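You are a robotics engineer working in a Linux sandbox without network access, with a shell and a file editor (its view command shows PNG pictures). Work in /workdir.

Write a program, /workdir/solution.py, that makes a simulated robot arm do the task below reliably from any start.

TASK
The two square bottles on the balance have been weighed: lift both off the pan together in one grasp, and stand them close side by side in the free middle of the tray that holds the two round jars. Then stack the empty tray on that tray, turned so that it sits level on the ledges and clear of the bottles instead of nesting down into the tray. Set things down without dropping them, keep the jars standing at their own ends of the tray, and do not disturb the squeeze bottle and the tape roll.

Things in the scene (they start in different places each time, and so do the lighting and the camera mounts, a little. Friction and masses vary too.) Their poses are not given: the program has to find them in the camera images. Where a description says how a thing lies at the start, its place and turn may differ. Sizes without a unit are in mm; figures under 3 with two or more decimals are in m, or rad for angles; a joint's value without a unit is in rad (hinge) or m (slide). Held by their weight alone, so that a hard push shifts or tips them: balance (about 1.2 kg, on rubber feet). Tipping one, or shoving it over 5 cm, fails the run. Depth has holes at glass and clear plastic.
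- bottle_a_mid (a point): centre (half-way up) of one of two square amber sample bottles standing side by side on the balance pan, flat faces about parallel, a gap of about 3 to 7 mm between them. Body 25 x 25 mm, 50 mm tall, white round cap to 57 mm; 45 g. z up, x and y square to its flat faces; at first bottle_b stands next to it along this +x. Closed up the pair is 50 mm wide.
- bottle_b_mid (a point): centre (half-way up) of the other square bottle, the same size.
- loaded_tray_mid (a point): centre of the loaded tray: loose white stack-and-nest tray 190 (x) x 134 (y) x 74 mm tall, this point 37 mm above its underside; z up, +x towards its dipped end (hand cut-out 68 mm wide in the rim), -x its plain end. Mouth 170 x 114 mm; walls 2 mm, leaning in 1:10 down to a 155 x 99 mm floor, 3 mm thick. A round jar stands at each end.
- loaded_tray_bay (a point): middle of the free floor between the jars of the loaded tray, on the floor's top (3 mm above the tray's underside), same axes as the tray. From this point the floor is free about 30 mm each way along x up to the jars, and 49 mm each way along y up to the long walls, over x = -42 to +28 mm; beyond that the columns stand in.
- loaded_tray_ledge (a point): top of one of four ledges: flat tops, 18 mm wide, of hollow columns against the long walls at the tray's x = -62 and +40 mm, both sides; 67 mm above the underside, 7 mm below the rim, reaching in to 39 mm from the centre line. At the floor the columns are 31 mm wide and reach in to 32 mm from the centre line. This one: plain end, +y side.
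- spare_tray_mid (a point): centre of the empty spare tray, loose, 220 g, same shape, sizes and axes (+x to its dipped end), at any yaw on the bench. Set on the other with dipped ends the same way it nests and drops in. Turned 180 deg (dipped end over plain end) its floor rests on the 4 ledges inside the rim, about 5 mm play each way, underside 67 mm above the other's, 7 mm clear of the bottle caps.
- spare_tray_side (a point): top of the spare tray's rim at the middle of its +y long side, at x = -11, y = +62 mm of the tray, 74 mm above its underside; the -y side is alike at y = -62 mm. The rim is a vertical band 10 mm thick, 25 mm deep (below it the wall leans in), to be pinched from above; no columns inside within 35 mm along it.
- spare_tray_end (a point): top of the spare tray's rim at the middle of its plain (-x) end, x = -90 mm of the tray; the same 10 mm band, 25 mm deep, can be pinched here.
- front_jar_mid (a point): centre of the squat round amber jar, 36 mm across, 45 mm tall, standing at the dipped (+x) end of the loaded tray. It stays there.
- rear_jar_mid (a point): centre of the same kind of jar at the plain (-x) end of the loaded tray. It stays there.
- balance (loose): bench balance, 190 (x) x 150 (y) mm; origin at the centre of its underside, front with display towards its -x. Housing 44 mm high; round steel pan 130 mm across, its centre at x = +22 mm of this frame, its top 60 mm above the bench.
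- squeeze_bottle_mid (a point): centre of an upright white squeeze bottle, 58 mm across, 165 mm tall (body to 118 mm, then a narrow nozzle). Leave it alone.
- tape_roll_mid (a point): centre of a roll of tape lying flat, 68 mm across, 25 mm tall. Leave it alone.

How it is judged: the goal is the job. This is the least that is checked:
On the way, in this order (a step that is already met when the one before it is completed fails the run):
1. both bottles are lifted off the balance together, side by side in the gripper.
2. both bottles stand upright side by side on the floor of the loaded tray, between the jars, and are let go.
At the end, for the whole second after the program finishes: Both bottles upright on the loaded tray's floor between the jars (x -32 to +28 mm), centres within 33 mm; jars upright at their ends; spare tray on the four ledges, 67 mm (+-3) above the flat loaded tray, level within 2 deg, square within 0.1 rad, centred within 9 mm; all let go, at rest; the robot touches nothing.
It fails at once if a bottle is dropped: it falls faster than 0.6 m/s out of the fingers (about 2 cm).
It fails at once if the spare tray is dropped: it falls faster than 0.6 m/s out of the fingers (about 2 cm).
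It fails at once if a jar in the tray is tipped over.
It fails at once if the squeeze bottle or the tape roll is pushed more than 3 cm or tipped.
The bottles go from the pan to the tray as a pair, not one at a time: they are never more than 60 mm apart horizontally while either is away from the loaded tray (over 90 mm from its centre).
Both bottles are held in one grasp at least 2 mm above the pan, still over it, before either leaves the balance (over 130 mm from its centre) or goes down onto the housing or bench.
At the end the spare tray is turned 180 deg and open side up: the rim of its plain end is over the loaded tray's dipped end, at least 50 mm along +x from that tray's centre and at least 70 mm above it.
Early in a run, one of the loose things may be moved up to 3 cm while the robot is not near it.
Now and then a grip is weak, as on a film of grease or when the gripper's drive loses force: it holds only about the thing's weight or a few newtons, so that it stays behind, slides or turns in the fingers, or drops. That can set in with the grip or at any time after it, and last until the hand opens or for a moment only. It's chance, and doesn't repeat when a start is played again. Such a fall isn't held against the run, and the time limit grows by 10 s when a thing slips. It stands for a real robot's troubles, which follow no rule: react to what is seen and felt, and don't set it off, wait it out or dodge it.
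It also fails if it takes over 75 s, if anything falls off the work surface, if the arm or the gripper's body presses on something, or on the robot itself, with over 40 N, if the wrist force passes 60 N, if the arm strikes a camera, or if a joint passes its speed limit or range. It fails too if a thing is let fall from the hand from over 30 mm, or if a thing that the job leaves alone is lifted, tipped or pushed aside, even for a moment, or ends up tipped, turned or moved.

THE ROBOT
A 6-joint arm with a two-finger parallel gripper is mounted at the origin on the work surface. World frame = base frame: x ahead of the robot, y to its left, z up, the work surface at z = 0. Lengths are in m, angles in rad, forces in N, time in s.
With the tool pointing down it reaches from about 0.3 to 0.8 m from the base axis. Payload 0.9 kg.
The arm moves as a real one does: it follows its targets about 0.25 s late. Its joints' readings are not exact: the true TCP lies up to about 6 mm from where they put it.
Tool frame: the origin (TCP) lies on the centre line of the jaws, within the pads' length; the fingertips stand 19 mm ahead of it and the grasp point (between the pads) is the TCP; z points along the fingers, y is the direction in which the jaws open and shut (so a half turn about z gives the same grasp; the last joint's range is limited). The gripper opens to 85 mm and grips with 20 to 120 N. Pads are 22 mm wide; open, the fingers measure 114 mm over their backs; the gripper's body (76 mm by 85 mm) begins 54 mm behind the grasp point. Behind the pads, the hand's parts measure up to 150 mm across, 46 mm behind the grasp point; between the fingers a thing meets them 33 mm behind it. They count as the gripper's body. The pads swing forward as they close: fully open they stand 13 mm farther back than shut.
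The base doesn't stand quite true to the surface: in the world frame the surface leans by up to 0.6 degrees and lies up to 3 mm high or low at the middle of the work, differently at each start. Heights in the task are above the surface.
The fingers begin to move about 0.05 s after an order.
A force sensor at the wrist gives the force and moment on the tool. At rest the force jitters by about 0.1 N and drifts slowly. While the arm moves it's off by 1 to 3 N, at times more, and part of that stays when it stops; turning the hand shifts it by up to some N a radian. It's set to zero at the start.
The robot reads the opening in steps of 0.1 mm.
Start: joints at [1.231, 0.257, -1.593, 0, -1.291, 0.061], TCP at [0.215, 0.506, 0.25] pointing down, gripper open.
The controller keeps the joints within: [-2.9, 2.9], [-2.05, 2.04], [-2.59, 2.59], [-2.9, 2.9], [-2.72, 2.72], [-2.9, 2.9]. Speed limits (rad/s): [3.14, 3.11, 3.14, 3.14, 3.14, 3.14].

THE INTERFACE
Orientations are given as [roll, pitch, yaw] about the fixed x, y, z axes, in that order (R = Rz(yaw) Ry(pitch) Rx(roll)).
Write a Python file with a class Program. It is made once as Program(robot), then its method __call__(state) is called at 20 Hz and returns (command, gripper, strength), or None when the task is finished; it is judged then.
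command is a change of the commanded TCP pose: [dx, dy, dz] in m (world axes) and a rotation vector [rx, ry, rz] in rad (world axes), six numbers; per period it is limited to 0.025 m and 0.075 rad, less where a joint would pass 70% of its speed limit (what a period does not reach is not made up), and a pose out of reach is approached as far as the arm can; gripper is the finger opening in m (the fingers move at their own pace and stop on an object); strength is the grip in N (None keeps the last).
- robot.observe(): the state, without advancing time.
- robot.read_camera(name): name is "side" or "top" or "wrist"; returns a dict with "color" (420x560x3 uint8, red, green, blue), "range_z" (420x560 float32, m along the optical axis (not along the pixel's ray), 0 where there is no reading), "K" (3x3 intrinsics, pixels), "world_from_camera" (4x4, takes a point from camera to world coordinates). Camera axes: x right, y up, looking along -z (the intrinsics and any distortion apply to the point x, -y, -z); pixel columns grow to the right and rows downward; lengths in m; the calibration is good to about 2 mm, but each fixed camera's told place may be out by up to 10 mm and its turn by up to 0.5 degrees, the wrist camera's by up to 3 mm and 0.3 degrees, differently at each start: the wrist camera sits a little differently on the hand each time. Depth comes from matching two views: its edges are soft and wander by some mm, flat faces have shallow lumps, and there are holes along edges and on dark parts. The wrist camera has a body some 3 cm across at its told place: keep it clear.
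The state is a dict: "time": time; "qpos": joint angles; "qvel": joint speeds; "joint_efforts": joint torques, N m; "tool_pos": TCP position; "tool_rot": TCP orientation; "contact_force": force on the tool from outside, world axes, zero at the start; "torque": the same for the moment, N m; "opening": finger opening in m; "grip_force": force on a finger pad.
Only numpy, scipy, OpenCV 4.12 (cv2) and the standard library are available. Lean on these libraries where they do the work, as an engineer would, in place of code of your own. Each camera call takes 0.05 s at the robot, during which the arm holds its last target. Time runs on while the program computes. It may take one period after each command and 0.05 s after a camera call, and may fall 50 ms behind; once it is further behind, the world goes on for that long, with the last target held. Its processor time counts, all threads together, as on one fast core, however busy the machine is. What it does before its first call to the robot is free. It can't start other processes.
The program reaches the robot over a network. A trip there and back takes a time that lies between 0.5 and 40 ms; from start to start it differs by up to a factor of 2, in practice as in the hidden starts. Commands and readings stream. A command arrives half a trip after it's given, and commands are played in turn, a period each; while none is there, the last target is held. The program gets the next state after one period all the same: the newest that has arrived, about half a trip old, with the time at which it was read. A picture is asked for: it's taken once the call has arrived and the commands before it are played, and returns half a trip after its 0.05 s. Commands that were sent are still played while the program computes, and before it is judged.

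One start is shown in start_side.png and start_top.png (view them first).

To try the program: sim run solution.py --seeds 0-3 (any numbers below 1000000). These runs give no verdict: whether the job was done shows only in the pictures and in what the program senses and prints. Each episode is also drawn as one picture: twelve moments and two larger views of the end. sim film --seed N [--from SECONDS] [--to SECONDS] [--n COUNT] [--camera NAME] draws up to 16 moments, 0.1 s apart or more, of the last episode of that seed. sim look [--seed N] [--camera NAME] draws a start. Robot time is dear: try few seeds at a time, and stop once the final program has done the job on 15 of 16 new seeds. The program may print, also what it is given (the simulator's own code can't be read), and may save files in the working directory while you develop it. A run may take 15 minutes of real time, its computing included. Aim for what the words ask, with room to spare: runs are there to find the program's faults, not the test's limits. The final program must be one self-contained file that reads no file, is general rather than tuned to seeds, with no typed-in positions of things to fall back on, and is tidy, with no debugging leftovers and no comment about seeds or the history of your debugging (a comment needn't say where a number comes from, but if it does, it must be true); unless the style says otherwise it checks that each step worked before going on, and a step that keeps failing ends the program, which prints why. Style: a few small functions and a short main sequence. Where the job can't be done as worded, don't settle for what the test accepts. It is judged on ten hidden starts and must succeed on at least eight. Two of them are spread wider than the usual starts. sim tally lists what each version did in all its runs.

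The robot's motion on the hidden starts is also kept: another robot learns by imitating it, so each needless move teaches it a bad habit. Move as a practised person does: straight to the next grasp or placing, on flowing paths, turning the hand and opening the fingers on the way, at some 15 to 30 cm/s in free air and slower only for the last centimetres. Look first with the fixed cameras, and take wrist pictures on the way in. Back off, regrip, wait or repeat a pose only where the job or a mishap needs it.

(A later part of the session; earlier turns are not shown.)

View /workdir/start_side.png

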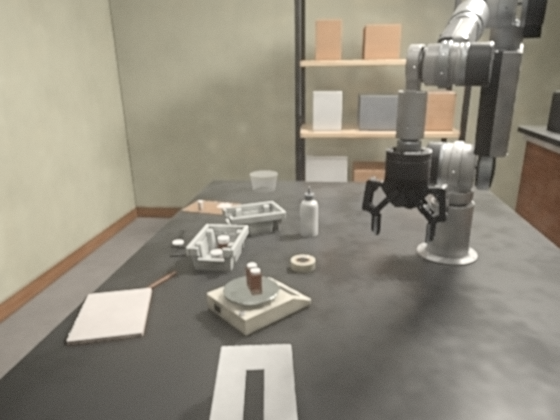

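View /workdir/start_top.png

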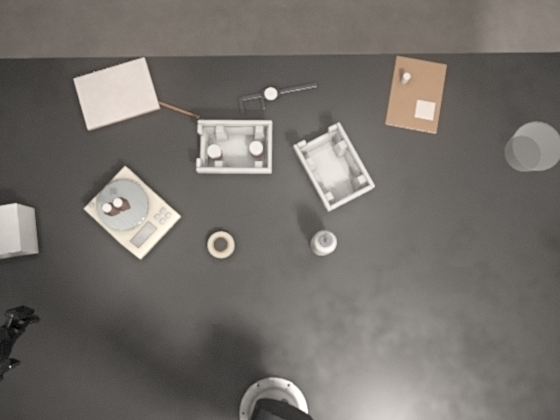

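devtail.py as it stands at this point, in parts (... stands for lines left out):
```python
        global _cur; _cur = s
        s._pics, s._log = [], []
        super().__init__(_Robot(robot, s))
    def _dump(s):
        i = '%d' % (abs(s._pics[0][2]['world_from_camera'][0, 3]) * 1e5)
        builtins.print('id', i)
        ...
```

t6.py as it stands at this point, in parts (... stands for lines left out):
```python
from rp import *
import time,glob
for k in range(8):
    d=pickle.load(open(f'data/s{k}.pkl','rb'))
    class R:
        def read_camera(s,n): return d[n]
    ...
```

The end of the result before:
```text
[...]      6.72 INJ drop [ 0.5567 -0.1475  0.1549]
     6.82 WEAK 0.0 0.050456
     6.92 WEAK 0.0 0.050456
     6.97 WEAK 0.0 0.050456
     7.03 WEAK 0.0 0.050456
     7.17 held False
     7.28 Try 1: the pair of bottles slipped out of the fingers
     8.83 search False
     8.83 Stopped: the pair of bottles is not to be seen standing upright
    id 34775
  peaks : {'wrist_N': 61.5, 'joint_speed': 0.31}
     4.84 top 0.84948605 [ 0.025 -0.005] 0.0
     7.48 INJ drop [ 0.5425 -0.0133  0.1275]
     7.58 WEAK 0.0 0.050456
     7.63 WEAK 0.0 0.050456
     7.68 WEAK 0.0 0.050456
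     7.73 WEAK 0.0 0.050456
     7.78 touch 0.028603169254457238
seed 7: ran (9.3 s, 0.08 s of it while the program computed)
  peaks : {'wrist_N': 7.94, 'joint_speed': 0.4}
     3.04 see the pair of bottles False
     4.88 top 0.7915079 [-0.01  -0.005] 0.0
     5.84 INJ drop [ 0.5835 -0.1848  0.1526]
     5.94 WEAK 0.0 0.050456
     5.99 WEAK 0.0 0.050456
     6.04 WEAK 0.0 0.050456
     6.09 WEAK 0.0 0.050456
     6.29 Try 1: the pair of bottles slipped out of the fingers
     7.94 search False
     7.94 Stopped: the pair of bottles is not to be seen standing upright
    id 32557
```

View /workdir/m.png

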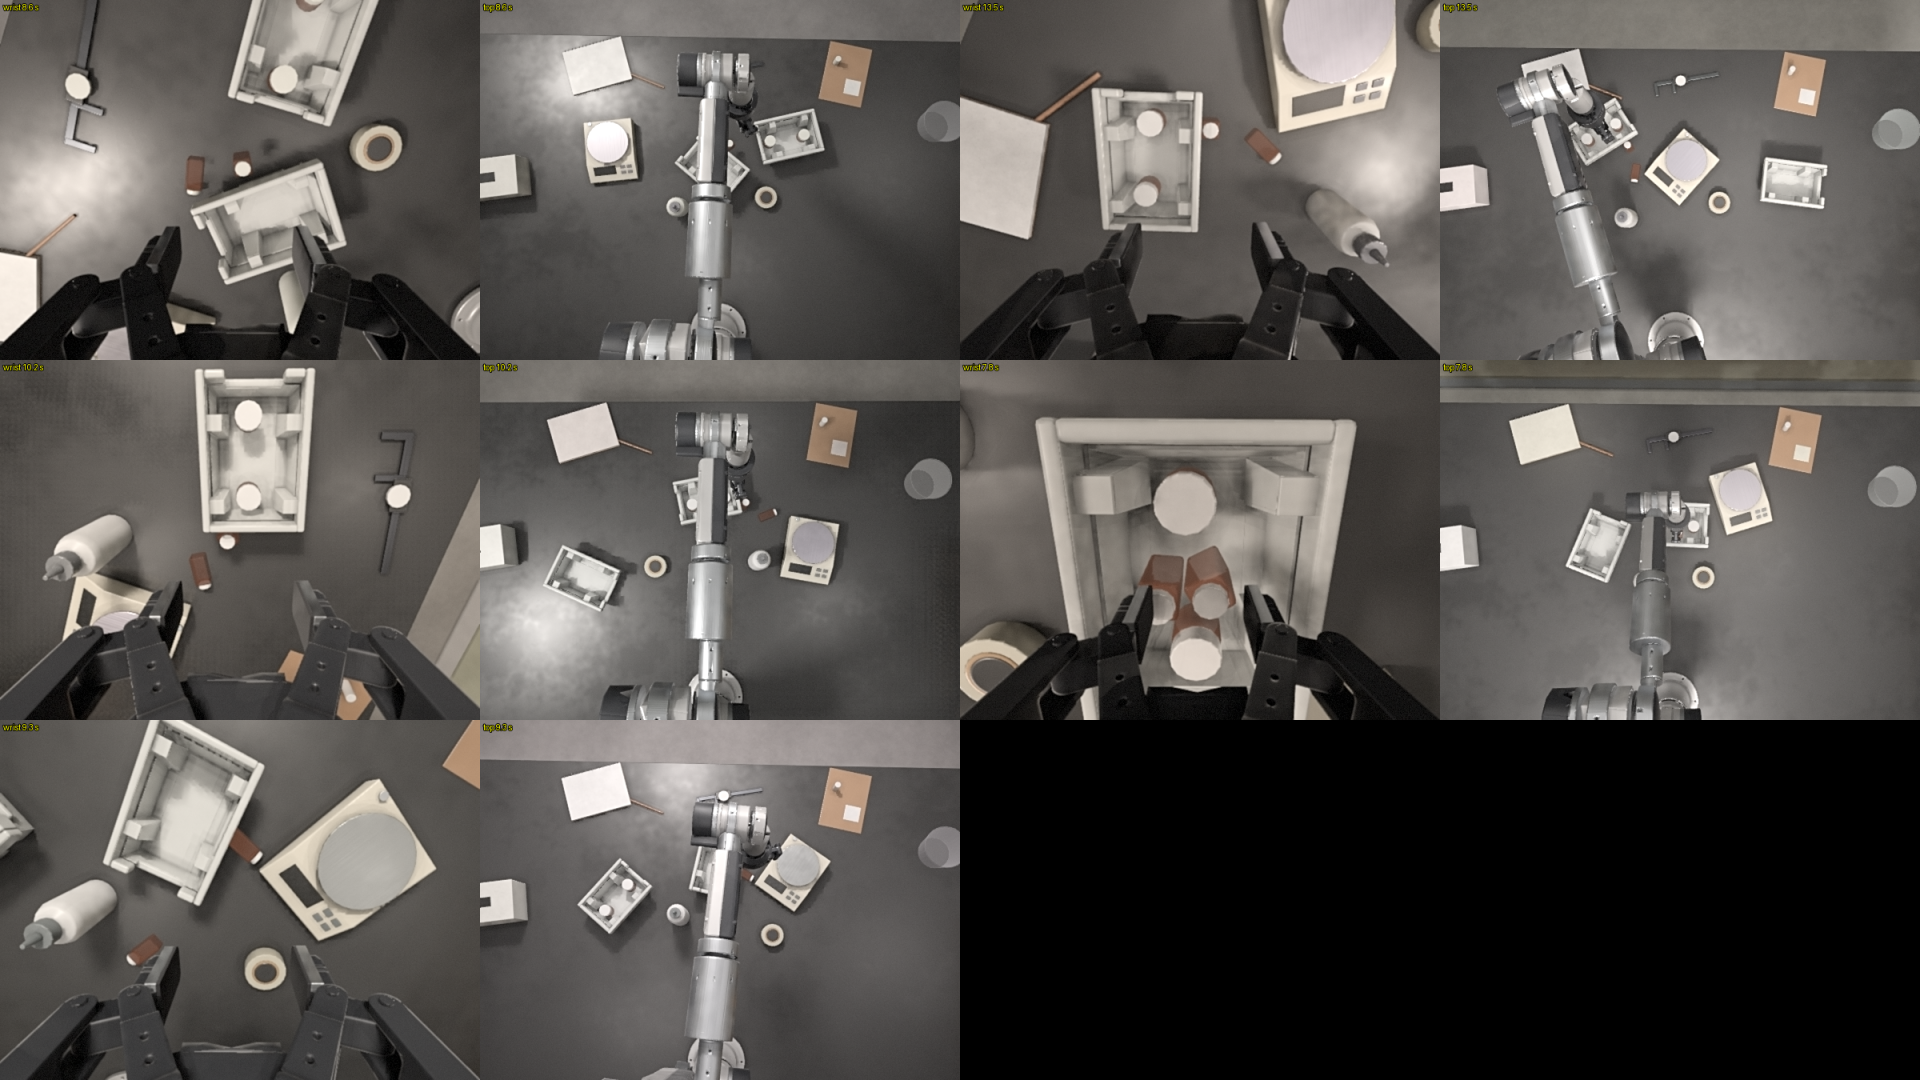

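```bash
cd /workdir; cp solution.py v3.py; cat > solution.py <<'E'
"""Carry the two bottles from the balance into the loaded tray, then stack the spare tray on it.

The top camera finds everything roughly. Wrist pictures taken on the way in refine each target and
show how a load sits in the hand. Placings end on the force sensor and are checked with the camera.

A pose is [x, y, z, roll, pitch, yaw]; a frame is its 4x4 matrix. A tray's frame lies at the centre
of its rim top. The pair's frame lies midway between the cap tops, with y along the pair.
"""
import collections
import dataclasses
import itertools
from collections.abc import Callable

import cv2
import numpy as np
from numpy.linalg import inv, lstsq, norm
from scipy import ndimage
from scipy.spatial import ConvexHull, KDTree, distance
from scipy.spatial.transform import Rotation

TRAY_HEIGHT, TRAY_DEPTH, STACK_RISE = 0.074, 0.071, 0.067
RIM_LINE = np.array([0.090, 0.062])  # half sizes of the rim's middle line
BOTTLE_HEIGHT, PAN_HEIGHT, SQUEEZE_HEIGHT = 0.057, 0.060, 0.165

PERIOD = 0.05
FAST, LIFT, DESCEND, SLOW, WARY, CREEP = 0.28, 0.16, 0.11, 0.08, 0.04, 0.014  # m/s
TURN_SPEED = 1.25  # rad/s
WRIST_RANGE = 2.78  # used part of the last joint's range
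WRIST_OFFSET = 0.06  # the last joint is near zero when the hand's yaw is its bearing plus this
REACH = 0.81
TRIES = 4


class Mishap(Exception):
    """A step did not work."""


# ---------------------------------------------------------------- geometry

def frame(pose):
    matrix = np.eye(4)
    matrix[:3, :3] = Rotation.from_euler("xyz", pose[3:]).as_matrix()
    matrix[:3, 3] = pose[:3]
    return matrix


def wrap(angle):
    return (angle + np.pi) % (2 * np.pi) - np.pi


def yaw_of(matrix):
    return np.arctan2(matrix[1, 0], matrix[0, 0])


def tilt_of(matrix):
    return np.arccos(min(abs(matrix[2, 2]), 1.0))


def apply(matrix, points):
    return points @ matrix[:3, :3].T + matrix[:3, 3]


def up(height):
    return np.array([0, 0, height, 0, 0, 0])


def neutral_yaw(xy):
    return np.arctan2(xy[1], xy[0]) + WRIST_OFFSET


def tool_pose(tool, near_yaw=None):
    """Pose of a downward tool frame: roll near pi, yaw near near_yaw or the last joint's middle."""
    roll, pitch, yaw = Rotation.from_matrix(tool[:3, :3]).as_euler("xyz")
    near_yaw = neutral_yaw(tool[:2, 3]) if near_yaw is None else near_yaw
    return np.r_[tool[:3, 3], roll % (2 * np.pi), pitch, near_yaw + wrap(yaw - near_yaw)]


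def robust_solve(terms, values, noise):
    """Linear least squares that gives little weight to residuals well above noise."""
    weights = np.ones(len(values))
    for _ in range(5):
        solution = lstsq(terms * weights[:, None], values * weights)[0]
        weights = 1 / np.hypot(1, (terms @ solution - values) / noise)
    return solution


STACKED = frame([0, 0, STACK_RISE, 0, 0, np.pi])  # the spare tray in the loaded tray's frame
# The pair in the loaded tray's frame, either way round. It stands across the tray, where the fingers have room.
BAYS = [frame([-0.002, 0, BOTTLE_HEIGHT - TRAY_DEPTH, 0, 0, flip]) for flip in (0, np.pi)]
# High on the bottles, so that the knuckles stay above the tray's rim.
PAIR_GRASPS = [frame([0, 0, -0.015, np.pi, 0, flip]) for flip in (0, np.pi)]
# The rim's two sides, then its plain end, each with the hand either way round.
RIM_GRASPS = [frame([x, y, -0.002, np.pi, 0, yaw + flip])
              for x, y, yaw in ((-0.003, 0.062, 0), (-0.003, -0.062, 0), (-0.090, 0, np.pi / 2))
              for flip in (0, np.pi)]
# Lowest points of the hand's parts and of the loads, each in its own frame.
HAND = np.array([[0, -0.033, 0.019], [0, 0, 0.019], [0, 0.033, 0.019],  # fingertips
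                 [0, -0.053, -0.028], [0, 0.053, -0.028],  # knuckles
                 [-0.04, 0, -0.054], [0.04, 0, -0.054], [0.09, 0, -0.1]])  # body and camera
PAIR_BASE = np.array([[0, y, -BOTTLE_HEIGHT] for y in (-0.02, 0.02)])
TRAY_BASE = np.array([[x, y, -TRAY_HEIGHT] for x in np.linspace(-0.09, 0.09, 5)
                      for y in np.linspace(-0.062, 0.062, 4)])


# ---------------------------------------------------------------- point clouds and height maps

CELL = 0.005
MAP_CORNER, MAP_SHAPE = np.array([-0.35, -0.75]), (270, 300)
MAP_XY = MAP_CORNER + np.moveaxis(np.indices(MAP_SHAPE), 0, -1) * CELL

View = collections.namedtuple("View", "points eye tool")  # a wrist picture, in world coordinates


def point_image(shot, stride=1):
    """The world point of every stride-th pixel; NaN where there is no reading."""
    depth, k = shot["range_z"][::stride, ::stride], shot["K"]
    rows, cols = np.indices(depth.shape) * stride
    rays = np.dstack([(cols - k[0, 2]) / k[0, 0], (k[1, 2] - rows) / k[1, 1], -np.ones(depth.shape)])
    return apply(shot["world_from_camera"], rays * np.where(depth > 0, depth, np.nan)[..., None])


def upward_points(shot):
    """World points of the surfaces that face up: no walls, and none of the smear along depth edges."""
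    image = point_image(shot, 2)
    down, across = np.gradient(image, axis=(0, 1))
    normal = np.cross(down, across)
    smooth = abs(down[..., 2]) + abs(across[..., 2]) < 0.004
    return image[smooth & (normal[..., 2] > 0.7 * norm(normal, axis=2))]


def cell_of(xy):
    cell = np.rint((xy[..., :2] - MAP_CORNER) / CELL).astype(int)
    return tuple(np.clip(cell[..., axis], 0, MAP_SHAPE[axis] - 1) for axis in (0, 1))


def cells_around(centre, half_size):
    return (abs((MAP_XY - centre[:2, 3]) @ centre[:2, :2]) < half_size).all(-1)


def peak(scores):
    return MAP_XY[np.unravel_index(scores.argmax(), MAP_SHAPE)]


def height_map(xy, heights):
    grid = np.zeros(MAP_SHAPE, np.float32)
    np.maximum.at(grid, cell_of(xy), np.float32(heights))
    return grid


class Bench:
    """The bench plane and a map of the heights of what stands on it."""

    MARGIN = np.uint8(np.hypot(*np.mgrid[-8:9, -8:9]) * CELL <= 0.04)

    def __init__(self, image):
        points = image[abs(image[..., 2]) < 0.04][::23]
        self.plane = robust_solve(np.c_[points[:, :2], np.ones(len(points))], points[:, 2], 0.003)
        self.offset = 0.0  # the wrist camera's correction to the top camera's plane
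        self.heights = np.zeros(MAP_SHAPE, np.float32)

    def z(self, xy):
        return xy[..., :2] @ self.plane[:2] + self.plane[2] + self.offset

    def height(self, points):
        return points[..., 2] - self.z(points)

    def update(self, image, hand):
        """Take in a top picture, except for what the arm hides."""
        heights = self.height(image) + self.offset
        arm = (heights > 0.19) | ((norm(image[..., :2] - hand[:2], axis=2) < 0.11) & (heights > hand[2] - 0.04))
        clear = np.isfinite(heights) & ~ndimage.binary_dilation(arm, iterations=5)
        cells = cell_of(image[clear])
        self.heights[cells] = height_map(image[clear], heights[clear])[cells]

    def correct(self, wrist_points):
        heights = self.height(wrist_points[::9])
        if np.mean(abs(heights) < 0.025) > 0.1:
            self.offset += np.median(heights[abs(heights) < 0.025])

    def obstacles(self):
        """The map with the squeeze bottle at its full height, for its nozzle is too thin to show."""
        labels, _ = ndimage.label(self.heights > 0.1)
        bulky = (np.bincount(labels.ravel())[labels] * CELL ** 2 > 0.0015) & (labels > 0)
        return np.maximum(self.heights, np.float32(bulky * SQUEEZE_HEIGHT))

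    def gap(self, points, skip):
        """Least sideways distance from the points to anything as high as they are, but for the cells skip."""
        heights = self.obstacles()
        cells = (heights > 0.04) & ~skip
        in_the_way = heights[cells] > self.height(points)[:, None] - 0.01
        return distance.cdist(points[:, :2], MAP_XY[cells])[in_the_way].min(initial=1.0)

    def clearance(self, outline):
        """A function of tool poses: the lowest TCP heights that keep the outline well above everything."""
        padded = cv2.dilate(self.obstacles(), self.MARGIN)

        def safe_z(poses):
            offsets = np.einsum("nij,kj->nki", Rotation.from_euler("xyz", poses[:, 3:]).as_matrix(), outline)
            tops = padded[cell_of(poses[:, None, :3] + offsets)]
            return (tops - offsets[..., 2]).max(1) + self.z(poses) + 0.02

        return safe_z


# ---------------------------------------------------------------- finding the trays

HALF_PATCH = 24
PATCH_X, PATCH_Y = np.mgrid[-HALF_PATCH:HALF_PATCH + 1, -HALF_PATCH:HALF_PATCH + 1] * CELL


def tray_template(yaw):
    """Zero-mean height patch of a tray, blind to its contents; a perfect match scores 1."""
    x = np.cos(yaw) * PATCH_X + np.sin(yaw) * PATCH_Y
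    y = abs(np.cos(yaw) * PATCH_Y - np.sin(yaw) * PATCH_X)
    outside = (abs(x) > 0.095) | (y > 0.067)
    dip = (x > 0.083) & (y < 0.034)
    rim = (abs(x) > 0.083) | (y > 0.055)
    ledge = (y > 0.039) & (abs(abs(x + 0.011) - 0.051) < 0.011)
    height = np.select([outside, dip, rim, ledge], [0, 0.045, TRAY_HEIGHT, STACK_RISE])
    height = ndimage.gaussian_filter(height, 0.8)
    used = (abs(x) < 0.105) & (y < 0.077) & (np.hypot(np.maximum(abs(x) - 0.05, 0), y) > 0.025)
    template = (height - height[used].mean()) * used
    return np.float32(template / (template ** 2).sum())


TEMPLATE_YAWS = np.radians(np.arange(0, 360, 5))
TEMPLATES = np.array([tray_template(yaw) for yaw in TEMPLATE_YAWS])


def tray_high(heights):
    return np.where(heights > TRAY_HEIGHT + 0.025, 0, heights)


def match_tray(heights, xy, radius, yaw=0.0, yaw_range=np.pi):
    """Best (score, xy, yaw) of the tray template in a window of a height map."""
    window = tuple(slice(low, high + 1) for low, high in zip(cell_of(xy - radius), cell_of(xy + radius)))
    patches = np.lib.stride_tricks.sliding_window_view(np.pad(tray_high(heights), HALF_PATCH), PATCH_X.shape)
    tried = abs(wrap(TEMPLATE_YAWS - yaw)) <= yaw_range
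    scores = np.tensordot(TEMPLATES[tried], patches[window], axes=((1, 2), (2, 3)))
    n, i, j = np.unravel_index(scores.argmax(), scores.shape)
    return scores[n, i, j], MAP_XY[window][i, j], TEMPLATE_YAWS[tried][n]


def survey_trays(bench):
    """Rough frames of the loaded and the spare tray, from above."""
    scores = np.max([cv2.filter2D(tray_high(bench.heights), -1, template) for template in TEMPLATES[:36:2]], axis=0)
    trays = []
    for _ in range(2):
        score, xy, yaw = match_tray(bench.heights, peak(scores), 0.02)
        if score < 0.55:
            raise Mishap("the two trays are not both seen")
        trays.append(frame([*xy, bench.z(xy) + TRAY_HEIGHT, 0, 0, yaw]))
        scores[norm(MAP_XY - xy, axis=2) < 0.11] = 0
    jar_places = np.array(list(itertools.product((-0.06, -0.05, 0.05, 0.06), (-0.008, 0, 0.008), [0])))
    return sorted(trays, key=lambda tray: -bench.heights[cell_of(apply(tray, jar_places))].mean())


def fit_tray(view, tray):
    """Refine a tray's frame on its rim top and floor; None if too little of them is seen.

    The depth image's scale is slightly off, so a stretch about the camera is fitted as well.
    """
    points = view.points[(abs(apply(inv(tray), view.points)) < (0.12, 0.09, 0.1)).all(1)]
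    stretch = 0.0
    for side_band, z_band in ((0.012, 0.02), (0.011, 0.01), (0.009, 0.005), (0.008, 0.003), (0.008, 0.003)):
        local, eye = apply(inv(tray), points), apply(inv(tray), view.eye)[:2]
        floor = local[(abs(local + (0, 0, TRAY_DEPTH)) < (0.07, 0.028, z_band)).all(1)][::2]
        rim = local[abs(local[:, 2]) < z_band]
        rim[:, :2] += stretch * (rim[:, :2] - eye)
        outside = abs(rim[:, :2]) - RIM_LINE
        in_corner = abs(outside[:, 0] - outside[:, 1]) < 0.008
        in_dip = (rim[:, 0] > 0) & (abs(rim[:, 1]) < 0.04)
        keep = (abs(outside.max(1)) < side_band) & ~in_corner & ~in_dip
        rim, on_end, error = rim[keep], outside[keep].argmax(1) == 0, outside[keep].max(1)
        end_seen = len(np.unique(rim[on_end, 1] // CELL)) * CELL
        side_seen = len(np.unique(rim[~on_end, 0] // CELL)) * CELL
        if end_seen < 0.015 or side_seen < 0.06 or len(floor) < 20:
            return None

        normal = np.sign(rim[:, :2]) * np.c_[on_end, ~on_end]
        terms = np.c_[normal, normal[:, 1] * rim[:, 0] - normal[:, 0] * rim[:, 1],
                      (normal * (eye - rim[:, :2])).sum(1)]
        x, y, yaw, more = shift = lstsq(np.r_[terms, [[0, 0, 0, 0.3]]], np.r_[error, -0.3 * stretch])[0]

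        top = rim[abs(error - terms @ shift) < 0.003]
        flat = np.r_[top, floor]
        terms = np.c_[np.ones(len(flat)), flat[:, 1], -flat[:, 0], np.arange(len(flat)) >= len(top)]
        z, roll, pitch, _ = robust_solve(terms, flat[:, 2], 0.001)
        tray, stretch = tray @ frame([x, y, z, roll, pitch, yaw]), stretch + more
    return tray if abs(stretch) < 0.06 else None


def find_tray(view, guess, radius=0.06, yaw_range=0.3):
    """The frame of the tray that lies near guess, or None."""
    local = apply(inv(guess), view.points)
    local = local[(abs(local[:, :2]) < radius + 0.12).all(1) & (abs(local[:, 2] + 0.025) < 0.05)]
    score, xy, yaw = match_tray(height_map(local, local[:, 2] + TRAY_HEIGHT), np.zeros(2), radius, 0, yaw_range)
    return fit_tray(view, guess @ frame([*xy, 0, 0, 0, yaw])) if score > 0.25 else None


def flat_patches(points):
    """Frames on the few largest flat patches among the points, largest first."""
    if len(points) < 200:
        return
    patches = points[KDTree(points).query(points[::len(points) // 200], 150)[1]]
    centres = patches.mean(1)
    normals = np.linalg.svd(patches - centres[:, None], full_matrices=False)[2][:, 2]
    normals *= np.sign(normals[:, 2:])
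    alike = (normals @ normals.T > 0.995) & (abs(((centres - centres[:, None]) * normals).sum(2)) < 0.004)
    for _ in range(5):
        group = np.flatnonzero(alike[alike.sum(1).argmax()])
        if len(group):
            normal = normals[group].mean(0)
            yield frame([*centres[group].mean(0), -np.arcsin(normal[1]), np.arctan2(normal[0], normal[2]), 0])
            alike[:, group] = False


def search_spare(view, xy, bench):
    """The empty tray lying open side up anywhere around xy, flat or propped on something, or None."""
    raised = view.points[(norm(view.points[:, :2] - xy, axis=1) < 0.25) & (bench.height(view.points) > 0.008)]
    for floor in itertools.chain([frame([*xy, bench.z(xy), 0, 0, 0])], flat_patches(raised)):
        rest = view
        for _ in range(2):  # the best match may be the loaded tray
            tray = find_tray(rest, floor @ frame(up(TRAY_DEPTH)), 0.17, np.pi)
            if tray is None:
                break
            local = abs(apply(inv(tray), rest.points) + (0, 0, 0.025))
            if (local < (0.06, 0.02, 0.02)).all(1).sum() < 50:
                return tray
            rest = rest._replace(points=rest.points[~(local < (0.1, 0.072, 0.06)).all(1)])
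    return None


# ---------------------------------------------------------------- finding the bottles

def survey_pair(bench, image):
    """Rough frame of the pair, from above: the caps that stand over the round pan."""
    disc = np.float32(np.hypot(PATCH_X, PATCH_Y) < 0.063)
    cover = cv2.filter2D(np.float32(abs(bench.heights - PAN_HEIGHT) < 0.009), -1, disc / disc.sum())
    points = image[norm(image[..., :2] - peak(cover), axis=2) < 0.065]
    caps = points[abs(bench.height(points) - PAN_HEIGHT - BOTTLE_HEIGHT) < 0.017, :2]
    if cover.max() < 0.4 or len(caps) < 20:
        raise Mishap("no bottles are seen on a balance")
    along, xy = np.linalg.eigh(np.cov(caps.T))[1][:, 1], caps.mean(0)
    return frame([*xy, bench.z(xy) + PAN_HEIGHT + BOTTLE_HEIGHT, 0, 0, np.arctan2(along[1], along[0]) - np.pi / 2])


def find_caps(view, centre, radius):
    """Centres of the flat, cap-sized discs around centre and at about its height."""
    offset = view.points - centre
    points = view.points[(norm(offset[:, :2], axis=1) < radius) & (abs(offset[:, 2]) < 0.025)]
    pitch = 0.0025
    cells = tuple(((points[:, :2] - centre[:2] + radius) / pitch).astype(int).T)
    seen = np.zeros([int(2 * radius / pitch) + 1] * 2, bool)
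    seen[cells] = True
    labels, count = ndimage.label(seen)
    for label in range(1, count + 1):
        blob = points[labels[cells] == label]
        top = blob[blob[:, 2] > np.percentile(blob[:, 2], 80) - 0.003]
        if len(top) > 15 and all(0.0034 < spread < 0.006 for spread in np.linalg.eigvalsh(np.cov(top.T))[1:] ** 0.5):
            yield top.mean(0)


def find_pair(view, guess, radius=0.08, apart=0.042):
    """The frame of the two upright bottles nearest to guess, their centres less than apart, or None."""
    pairs = [(a, b) for a, b in itertools.combinations(find_caps(view, guess[:3, 3], radius), 2)
             if 0.02 < norm((a - b)[:2]) < apart and abs(a[2] - b[2]) < 0.007]
    if not pairs:
        return None
    a, b = min(pairs, key=lambda pair: norm(np.mean(pair, axis=0) - guess[:3, 3]))
    turn = np.arctan2(b[1] - a[1], b[0] - a[0]) - np.pi / 2 - yaw_of(guess)
    return frame([*(a + b) / 2, 0, 0, yaw_of(guess) + wrap(2 * turn) / 2])


def search_pair(view, xy, bench):
    """The pair standing anywhere around xy, on the pan, the bench or a tray's floor, or None."""
    for support in (PAN_HEIGHT, -0.015):
        pair = find_pair(view, frame([*xy, bench.z(xy) + support + BOTTLE_HEIGHT, 0, 0, 0]), 0.2)
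        if pair is not None:
            return pair
    return None


# ---------------------------------------------------------------- planning

def route(start, end, safe_z, arch):
    """Waypoints of the shortest and lowest of a few curves from start to end that stay above safe_z."""
    span = norm((end - start)[:2])
    if span < 0.03 and abs(end[5] - start[5]) < 0.3:
        return np.array([start, start + up(max(end[2] - start[2], 0)), end])
    share = np.linspace(0, 1, 30)
    chord = start + share[:, None] * (end - start)
    chord[:, 2] += min(arch, 0.15 * span) * np.sin(np.pi * share)
    straight = norm(chord[:, :2], axis=1)
    round_base = np.linspace(straight[0], straight[-1], len(share))
    routes = []
    for roundness in (0.3, 0.65, 1.0, 1.4):
        poses = chord.copy()
        poses[:, :2] *= (np.minimum(straight + roundness * (round_base - straight), REACH) / straight)[:, None]
        profile = np.c_[share, np.maximum(chord[:, 2], safe_z(poses))]
        hull = np.sort(ConvexHull(np.r_[profile, [[0, -1], [1, -1]]]).vertices)[:-2]
        poses[:, 2] = np.interp(share, *profile[hull].T)
        routes.append(np.r_[[start], poses, [end]])
    return min(routes, key=lambda poses: norm(np.diff(poses[:, :3], axis=0), axis=1).sum() + poses[:, 2].max())


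def timed(waypoints, speed, end_speed):
    """One pose per period along the waypoints, easing to end_speed over the last centimetres."""
    dense = np.concatenate([np.linspace(a, b, 8, endpoint=False) for a, b in itertools.pairwise(waypoints)]
                           + [[waypoints[-1]]])
    steps = np.diff(dense, axis=0)
    length, turn = norm(steps[:, :3], axis=1), norm(steps[:, 3:], axis=1)
    left = np.cumsum(length[::-1])[::-1] - length / 2
    pace = np.minimum(speed, np.sqrt(end_speed ** 2 + 0.8 * left))
    times = np.r_[0, np.cumsum(np.maximum(length / pace, turn / TURN_SPEED))]
    ticks = np.linspace(0, times[-1], max(round(times[-1] / PERIOD), 1) + 1)[1:]
    return np.array([np.interp(ticks, times, column) for column in dense.T]).T


def effort(start, tools):
    """Rough time from the start pose through the tool frames; infinite if one is out of reach."""
    poses = [tool_pose(tool) for tool in tools]
    if any(norm(pose[:2]) > REACH or abs(pose[5] - neutral_yaw(pose)) > WRIST_RANGE for pose in poses):
        return np.inf
    steps = np.diff([start, *poses], axis=0)
    return np.hypot(norm(steps[:, :3], axis=1) / FAST, steps[:, 5] / TURN_SPEED).sum()


def mismatch(tool, seen_from):
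    """Penalty in seconds for stacking at another yaw than the one the loaded tray was seen from.

    At the same yaw the wrist camera's mounting error cancels between the two trays.
    """
    return 0 if seen_from is None else 3 * abs(wrap(yaw_of(tool) - seen_from))


def cheapest(plans):
    cost, plan = min(plans, key=lambda entry: entry[0])
    if cost == np.inf:
        raise Mishap("no grasp is within reach")
    return plan


# ---------------------------------------------------------------- the arm

class Arm:
    """Smoothed motion. Its generators yield one command per period."""

    def __init__(self, state):
        self.state = state
        self.opening, self.strength = state["opening"], None
        self.watch = None  # called every period; raises Mishap to break off a move
        self.sent = tool_pose(self.tool())
        self.trail = collections.deque([self.sent] * 6, 6)

    @property
    def lead(self):
        """The latest waypoint. The commanded pose is the mean of the last few."""
        return self.trail[-1]

    def tool(self):
        return frame(np.r_[self.state["tool_pos"], self.state["tool_rot"]])

    def grip_is_weak(self):
        return self.opening == 0 and self.state["grip_force"] < 0.7 * self.strength

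    def follow(self, poses):
        for pose in poses:
            self.trail.append(pose)
            step = np.mean(self.trail, axis=0) - self.sent
            step /= max(1, norm(step[:3]) / 0.02, norm(step[3:]) / 0.072)
            turn = (Rotation.from_euler("xyz", (self.sent + step)[3:])
                    * Rotation.from_euler("xyz", self.sent[3:]).inv())
            self.sent = self.sent + step
            yield np.r_[step[:3], turn.as_rotvec()], self.opening, self.strength
            if self.watch:
                self.watch()

    def line(self, end, speed, end_speed=None):
        yield from self.follow(timed([self.lead, end], speed, end_speed or speed))

    def hold(self, periods):
        yield from self.follow([self.lead] * periods)

    def wait_for(self, condition):
        for _ in range(20):
            if condition(self.state):
                return
            yield from self.hold(1)

    def arrive(self):
        yield from self.wait_for(lambda state: norm(state["tool_pos"] - self.lead[:3]) < 0.012)

    def halt(self, pose):
        """Forget the waypoints still being smoothed and make for pose."""
        self.trail.extend([pose] * self.trail.maxlen)

    def stop(self):
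        """Come to rest without sinking further; going straight up, without rising further either."""
        behind = self.state["tool_pos"] - self.sent[:3]
        self.halt(self.sent + up(behind[2] if norm(behind[:2]) < 0.01 else max(behind[2], 0)))

    def lower(self, poses, lowest, force, mind_grip=False):
        """Follow poses down to the height lowest; True if stopped by a push back or a weakening grip."""
        readings = []
        for pose in itertools.chain(poses, [poses[-1]] * 20):
            height = self.state["tool_pos"][2]
            readings.append(self.state["contact_force"][2])
            pushed = len(readings) > 3 and readings[-1] - np.median(readings[-16:-2]) > force
            if pushed or (mind_grip and self.grip_is_weak()):
                self.halt(np.r_[pose[:2], height - 0.0015, pose[3:]])
                return True
            if height < lowest:
                break
            yield from self.follow([pose])
        return False

    def touch_down(self, goal, early, speed, force):
        """Lower towards goal, creeping from early above it, until something pushes back with force."""
        near = goal + up(min(early, self.lead[2] - goal[2]))
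        poses = np.r_[timed([self.lead, near], speed, 0.03), timed([near, goal - up(0.012)], CREEP, CREEP)]
        if not (yield from self.lower(poses, goal[2] - 0.005, force, mind_grip=speed > WARY)):
            self.halt(goal - up(0.006))


# ---------------------------------------------------------------- the job

@dataclasses.dataclass
class Load:
    """A thing to be moved."""
    name: str
    frame: np.ndarray  # where it last stood
    find: Callable  # find(view, guess): its frame near guess, or None
    search: Callable  # search(view, xy, bench): its frame after a fall, or None
    base: np.ndarray
    half_size: tuple  # of its patch on the height map
    width: float  # between the fingers
    entry: float  # height over the grasp from which the hand comes straight down
    open_before: float
    open_after: float
    strength: float
    home: np.ndarray | None = None  # where it was first picked up
    held: np.ndarray | None = None  # its frame in the tool frame, while it is in the hand
    fell_at: np.ndarray | None = None


class Program:
    def __init__(self, robot):
        self.robot = robot
        self.arm = self.bench = self.camera_from_tool = None
        self.pair = self.spare = self.loaded = None
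        self.loaded_seen_from = None  # the hand's yaw at the last close look at the loaded tray, while that holds
        self.steps = self.main()

    def __call__(self, state):
        self.arm = self.arm or Arm(state)
        self.arm.state = state
        return next(self.steps, None)

    def main(self):
        try:
            self.survey()
            yield from self.persist(self.move_bottles, self.pair)
            yield from self.persist(self.stack_tray, self.spare)
            print("Done: the bottles stand in the tray and the spare tray sits on its ledges.")
        except Mishap as why:
            print("Stopped:", why)

    def survey(self):
        image = point_image(self.robot.read_camera("top"))
        self.bench = Bench(image)
        self.bench.update(image, self.arm.lead)
        self.loaded, spare = survey_trays(self.bench)
        self.pair = Load("the pair of bottles", survey_pair(self.bench, image), find_pair, search_pair, PAIR_BASE,
                         (0.035, 0.05), width=0.05, entry=0.085, open_before=0.08, open_after=0.062, strength=25)
        self.spare = Load("the spare tray", spare, find_tray, search_spare, TRAY_BASE,
                          (0.11, 0.082), width=0.01, entry=0.07, open_before=0.036, open_after=0.032, strength=60)
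        self.camera_from_tool = inv(self.robot.read_camera("wrist")["world_from_camera"]) @ self.arm.tool()

    def move_bottles(self):
        if self.pair.home is None or not self.pair_in_bay(self.look()):
            grasp, bay = self.plan_bottles()
            yield from self.pick(self.pair, grasp)
            yield from self.carry(self.pair, lambda: self.loaded @ bay, 0.1, self.see_pair_and_loaded)
            yield from self.arm.line(self.arm.lead - up(0.035), DESCEND)
            self.see_pair_and_loaded(self.look())
            yield from self.set_down(self.pair, self.loaded @ bay, 0.004, DESCEND)
            yield from self.release(self.pair, 0.09)
            view = self.look()
            self.see_loaded(view)
            if not self.pair_in_bay(view):
                raise Mishap("the bottles do not stand side by side between the jars")

    def stack_tray(self):
        if not self.stacked():
            if self.loaded_seen_from is None:
                yield from self.measure_loaded_again()
            yield from self.pick(self.spare, self.plan_tray(self.loaded @ STACKED))
            yield from self.carry(self.spare, lambda: self.loaded @ STACKED, 0.032, self.see_held_spare)
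            self.loaded_seen_from = None
            yield from self.set_down(self.spare, self.loaded @ STACKED, 0.007, SLOW)
            yield from self.release(self.spare, 0.06)
            yield from self.arm.arrive()
            if not (self.see(self.spare, self.look()) and self.stacked()):
                raise Mishap("the spare tray does not sit level on the ledges")

    def pair_in_bay(self, view):
        bay = self.loaded @ BAYS[0]
        pair = find_pair(view, bay, apart=0.032)
        return pair is not None and (abs((inv(bay) @ pair)[:3, 3]) < (0.014, 0.03, 0.005)).all()

    def stacked(self):
        error = inv(self.loaded @ STACKED) @ self.spare.frame
        centred = (abs(error[:3, 3]) < (0.007, 0.007, 0.003)).all()
        return centred and tilt_of(error) < 0.03 and abs(yaw_of(error)) < 0.08

    # Choosing grasps

    def rim_grasps(self, destination):
        """Each rim grasp, its tool frames for picking and placing, and a penalty in seconds for a tight spot."""
        itself = cells_around(self.spare.frame, self.spare.half_size)
        for grasp in RIM_GRASPS:
            tools = [self.spare.frame @ grasp, destination @ grasp]
            gap = self.bench.gap(np.concatenate([apply(tool, HAND) for tool in tools]), itself)
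            by_the_end = grasp[1, 3] == 0
            yield grasp, tools, 400 * max(0.03 - gap, 0) + 3 * by_the_end

    def plan_bottles(self):
        """The grasp and bay that make for the shortest job, the tray's move included."""
        plans, rim_grasps = [], list(self.rim_grasps(self.loaded @ STACKED))
        for grasp, bay in itertools.product(PAIR_GRASPS, BAYS):
            tools = [self.pair.frame @ grasp, self.loaded @ bay @ grasp]
            plans += [(effort(self.arm.lead, tools + later) + penalty + mismatch(later[1], yaw_of(tools[1])),
                       (grasp, bay)) for _, later, penalty in rim_grasps]
        return cheapest(plans)

    def plan_tray(self, destination):
        return cheapest((effort(self.arm.lead, tools) + penalty + mismatch(tools[1], self.loaded_seen_from), grasp)
                        for grasp, tools, penalty in self.rim_grasps(destination))

    # Looking

    def look(self):
        """Take a wrist picture and leave the hand out of it."""
        shot = self.robot.read_camera("wrist")
        tool = shot["world_from_camera"] @ self.camera_from_tool
        points = upward_points(shot)
        x, y, z = apply(inv(tool), points).T
        fingers = (abs(x) < 0.025) & (abs(y) > self.arm.state["opening"] / 2 - 0.002) & (abs(y) < 0.08) & (z < 0.022)
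        points = points[~fingers & (z > -0.026)]
        self.bench.correct(points)
        return View(points, shot["world_from_camera"][:3, 3], tool)

    def look_from_top(self):
        """Catch up with things that have been moved since the survey."""
        self.bench.update(point_image(self.robot.read_camera("top")), self.arm.lead)
        spare = self.spare
        if spare.home is None:
            score, xy, yaw = match_tray(self.bench.heights, spare.frame[:2, 3], 0.04, yaw_of(spare.frame), 0.8)
            if score > 0.68:
                spare.frame = frame([*xy, self.bench.z(xy) + TRAY_HEIGHT, 0, 0, yaw])

    def see(self, load, view):
        found = load.find(view, load.frame)
        if found is not None:
            load.frame = found
        return found is not None

    def see_held(self, load, view):
        found = load.find(view, view.tool @ load.held, 0.035)
        if found is not None:
            load.held = inv(view.tool) @ found
        return found is not None

    def see_loaded(self, view):
        found = find_tray(view, self.loaded)
        if found is None or tilt_of(found) > 0.04:
            return False
        self.loaded, self.loaded_seen_from = found, yaw_of(view.tool)
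        return True

    def see_pair_and_loaded(self, view):
        return all([self.see_held(self.pair, view), self.see_loaded(view)])

    def see_held_spare(self, view):
        return self.see_held(self.spare, view)

    def mark(self, load, present):
        """Put the load on the height map or take it off."""
        height = self.bench.height(load.frame[:3, 3]) + (0 if present else load.base[0, 2])
        patch = cells_around(load.frame, load.half_size)
        self.bench.heights[patch] = (np.maximum if present else np.minimum)(self.bench.heights[patch], height)

    # Moving

    def travel(self, tool, entry, see, outline=HAND, arch=0.03):
        """Go to entry above the frame tool(), which see(view) refines from pictures on the way in."""
        arm, planned, safe_z = self.arm, tool_pose(tool()), self.bench.clearance(outline)
        if safe_z(arm.lead[None])[0] - arm.lead[2] > 0.03:
            yield from arm.line(arm.lead + up(0.03), LIFT)
        path = timed(route(arm.lead, planned + up(entry), safe_z, arch), FAST, SLOW)
        seen = False
        if len(path) > 10:
            yield from arm.follow(path[:-6])
            seen = see(self.look())
            path = path[-6:] + np.linspace(0, tool_pose(tool(), planned[5]) - planned, 7)[1:]
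        yield from arm.follow(path)
        for _ in range(5):
            if see(self.look()) or seen:
                target = tool_pose(tool(), planned[5]) + up(entry)
                if norm(target[:2] - arm.lead[:2]) > 0.004:
                    yield from arm.line(target, LIFT)
                return
            yield from arm.hold(3)
        raise Mishap("the wrist camera does not see what it should")

    def reach_for(self, load, grasp):
        arm = self.arm

        def target():
            return tool_pose(load.frame @ grasp, arm.lead[5])

        arm.opening = load.open_before
        if (abs(target() - arm.lead) > (0.005, 0.005, 0.04, 0.1, 0.1, 0.1)).any():
            yield from self.travel(lambda: load.frame @ grasp, load.entry, lambda view: self.see(load, view))
            yield from arm.line(target() + up(0.035), DESCEND)
            self.see(load, self.look())
        goal = target()
        if (yield from arm.lower(timed([arm.lead, goal], SLOW, SLOW), goal[2] + 0.006, force=8)):
            raise Mishap(f"the fingers ran into something beside {load.name}")
        arm.halt(goal)

    def pick(self, load, grasp):
        arm = self.arm
        yield from self.reach_for(load, grasp)
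        load.home = load.frame if load.home is None else load.home
        arm.opening, arm.strength = 0.0, load.strength
        yield from arm.hold(1)
        self.look_from_top()
        yield from arm.wait_for(lambda state: state["grip_force"] > 0.8 * load.strength)
        if arm.grip_is_weak() or abs(arm.state["opening"] - load.width) > 0.004:
            raise Mishap(f"no firm grip on {load.name}")
        self.mark(load, present=False)
        picked_at = arm.lead
        load.held, arm.watch = inv(grasp), lambda: self.feel(load, picked_at)
        yield from arm.line(picked_at + up(0.035), LIFT)

    def feel(self, load, picked_at=None):
        """Break off if the load is gone, or if the grip is weak while the load can still go straight back."""
        arm = self.arm
        if arm.state["opening"] < load.width - 0.007:
            load.fell_at, load.held = (arm.tool() @ load.held)[:2, 3], None
            raise Mishap(f"{load.name} slipped out of the fingers")
        if arm.grip_is_weak() and picked_at is not None and norm(arm.state["tool_pos"][:2] - picked_at[:2]) < 0.008:
            raise Mishap(f"the grip on {load.name} went weak")

    def carry(self, load, place, entry, see):
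        outline = np.r_[HAND, apply(load.held, load.base)]
        yield from self.travel(lambda: place() @ inv(load.held), entry, see, outline, arch=0)

    def set_down(self, load, place, early, speed):
        """Lower the load until it stands at place. If it stops short, see how it sits now and go on warily."""
        arm = self.arm
        for pace in (speed, WARY, WARY):
            yield from arm.touch_down(tool_pose(place @ inv(load.held), arm.lead[5]), early, pace, force=3.5)
            if (arm.tool() @ load.held - place)[2, 3] > 0.0035:
                self.see_held(load, self.look())
            if (arm.tool() @ load.held - place)[2, 3] <= 0.0035:
                load.frame = place
                return
        raise Mishap(f"{load.name} does not go all the way down")

    def release(self, load, rise):
        arm = self.arm
        arm.watch, arm.opening, load.held = None, load.open_after, None
        yield from arm.hold(1)
        self.look_from_top()
        yield from arm.wait_for(lambda state: state["opening"] > load.width + 0.002)
        yield from arm.line(arm.lead + up(rise), LIFT)

    # Mishaps

    def persist(self, step, load):
        for attempt in range(1, TRIES + 1):
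            try:
                return (yield from step())
            except Mishap as why:
                print(f"Try {attempt}: {why}")
                yield from self.put_back(load)
                if attempt < TRIES:
                    yield from self.find_again(load)
        raise Mishap(f"{load.name} could not be placed in {TRIES} tries")

    def put_back(self, load):
        """Stop, set the load back down if it is still in the hand, and open the fingers."""
        arm = self.arm
        arm.stop()
        if load.held is not None:
            arm.watch = lambda: self.feel(load)
            moved = (arm.tool() @ load.held - load.frame)[:3, 3]
            try:
                if norm(moved[:2]) > 0.02:
                    yield from arm.line(arm.lead + up(0.02), LIFT)
                    yield from self.carry(load, lambda: load.home, 0.05, lambda view: True)
                    load.frame = load.home
                if norm(moved[:2]) > 0.02 or moved[2] > 0.004:
                    yield from arm.touch_down(tool_pose(load.frame @ inv(load.held), arm.lead[5]), 0.01, WARY, force=6)
            except Mishap as why:
                print(why)
                arm.stop()
        arm.watch, arm.opening, load.held = None, load.open_after, None
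        yield from arm.hold(8)

    def find_again(self, load):
        """Look for the load where it stood or, failing that, from high above where it fell."""
        arm = self.arm
        xy = load.frame[:2, 3] if load.fell_at is None else load.fell_at
        load.fell_at = None
        if norm(xy - load.frame[:2, 3]) > 0.05 or not self.see(load, self.look()):
            yaw = arm.lead[5]
            over = xy - 0.03 * np.array([np.cos(yaw), np.sin(yaw)])
            yield from arm.line(arm.lead + up(max(0.21 - arm.lead[2], 0)), FAST)
            yield from arm.line(np.r_[over * min(1, 0.77 / norm(over)), 0.3, np.pi, 0, yaw], FAST, SLOW)
            yield from arm.arrive()
            found = load.search(self.look(), xy, self.bench)
            if found is None:
                raise Mishap(f"{load.name} is no longer seen standing upright")
            load.frame = found
            if norm((found - self.loaded)[:2, 3]) < 0.24:
                self.loaded_seen_from = None
        self.mark(load, present=True)

    def measure_loaded_again(self):
        """Look at the loaded tray from close by, first taking the spare tray off it if need be."""
        spare = self.spare
        propped = self.bench.height(spare.frame[:3, 3]) > TRAY_HEIGHT + 0.01
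        if propped and norm((spare.frame - self.loaded)[:2, 3]) < 0.2:
            yield from self.pick(spare, self.plan_tray(spare.home))
            yield from self.carry(spare, lambda: spare.home, 0.04, self.see_held_spare)
            yield from self.set_down(spare, spare.home, 0.007, SLOW)
            yield from self.release(spare, 0.04)
            self.mark(spare, present=True)
        above = frame([0, 0, 0, np.pi, 0, yaw_of(STACKED @ self.plan_tray(self.loaded @ STACKED))])
        yield from self.travel(lambda: self.loaded @ above, 0.07, self.see_loaded)
        yield from self.arm.arrive()
        self.see_loaded(self.look())
E
awk 'length>120{print FILENAME": "FNR}' solution.py; wc -l solution.py
python3 - <<'E'
s=open('devtail.py').read()
s=s.replace("    def _dump(s):",'''    def stacked(s):
        e = inv(s.loaded @ STACKED) @ s.spare.frame
        if norm(e[:2,3]) < .1: print('stack error', np.r_[e[:3,3], Rotation.from_matrix(e[:3,:3]).as_euler('xyz')])
        return super().stacked()
    def pair_in_bay(s, v):
        p = find_pair(v, s.loaded @ BAYS[0])
        if p is not None: print('bay error', (inv(s.loaded @ BAYS[0]) @ p)[:3,3])
        return super().pair_in_bay(v)
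    def release(s, L, r):
        print('touch %.4f' % (s.arm.tool() @ L.held - L.frame)[2,3], 'q6 %.2f' % s._st['qpos'][5])
        yield from super().release(L, r)
    def feel(s, L, p=None):
        if s.arm.grip_is_weak(): print('WEAK', s._st['grip_force'], s._st['opening'])
        super().feel(L, p)
    def see(s, L, v):
        r = super().see(L, v); print('see', L.name, r, L.frame[:3,3]); return r
    def see_held(s, L, v):
        r = super().see_held(L, v); print('held', r, tool_pose(L.held, 0)); return r
    def see_loaded(s, v):
        r = super().see_loaded(v); print('loaded', r, s.loaded[:3,3]); return r
    def _dump(s):''')
open('devtail.py','w').write(s)
E
sed -i 's/Try|Stopp/Done|Try|Stopp/; s/\^seed.\*ran/^seed [0-9]*:/' brief.sh
OMP_NUM_THREADS=1 python3 - <<'E'
from rp import *
import time,glob
for k in range(8):
    d=pickle.load(open(f'data/s{k}.pkl','rb'))
    class R:
        def read_camera(s,n): return d[n]
    p=Program(R()); t=time.process_time(); p(d['state']); t=time.process_time()-t
    print(round(t,3),[np.r_[f[:2,3],yaw_of(f)] for f in (p.pair.frame,p.loaded,p.spare.frame)])
# margin of the touch detector against noise in recorded free descents
for f in glob.glob('data/r*.pkl'):
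    L=pickle.load(open(f,'rb'))['log']; F=np.array([l[0]['contact_force'][2] for l in L]); z=np.array([l[0]['tool_pos'][2] for l in L]); lead=np.array([l[3] for l in L])
    m=[F[i]-np.median(F[i-15:i-1]) for i in range(16,len(L)-6) if z[i+5]<z[i+4]-.0004 and z[i]<z[i-1] and abs(lead[i,:2]-lead[i-5,:2]).max()<.004]
    print(f,round(max(m),2),end='; ')
E
```

```text
846 solution.py
0.838 [array([ 0.5767, -0.293 , -0.128 ]), array([0.65  , 0.23  , 2.0071]), array([ 0.58  , -0.085 ,  2.4435])]
0.679 [array([0.5834, 0.3398, 0.3336]), array([ 0.605 , -0.215 ,  1.8326]), array([0.485 , 0.03  , 0.8727])]
0.684 [array([ 0.6421, -0.0493,  0.7671]), array([ 0.595 ,  0.28  , -0.3491]), array([ 0.46  , -0.37  ,  2.9671])]
0.673 [array([0.5578, 0.2315, 0.0203]), array([ 0.53  , -0.285 ,  1.0472]), array([ 0.655 , -0.045 , -2.2689])]
0.678 [array([ 0.5489, -0.0098,  0.6211]), array([ 0.625 ,  0.245 , -0.6109]), array([ 0.46  , -0.345 , -1.6581])]
0.68 [array([ 0.481 , -0.3135,  0.7148]), array([0.605 , 0.015 , 1.7453]), array([ 0.395 ,  0.38  , -2.0071])]
0.671 [array([ 0.6503, -0.2204, -0.0086]), array([ 0.535 , -0.02  , -1.5708]), array([ 0.445 ,  0.22  , -0.3491])]
0.674 [array([ 0.5818, -0.2304,  0.9989]), array([ 0.485 ,  0.315 , -0.6981]), array([0.605 , 0.015 , 2.9671])]
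data/r38170.pkl 1.19; data/r32557.pkl 0.96; data/r37373.pkl 1.43; data/r34464.pkl 0.86; data/r34775.pkl 1.05; data/r35816.pkl 1.33; data/r35067.pkl 0.2; data/r34572.pkl 2.86;
```

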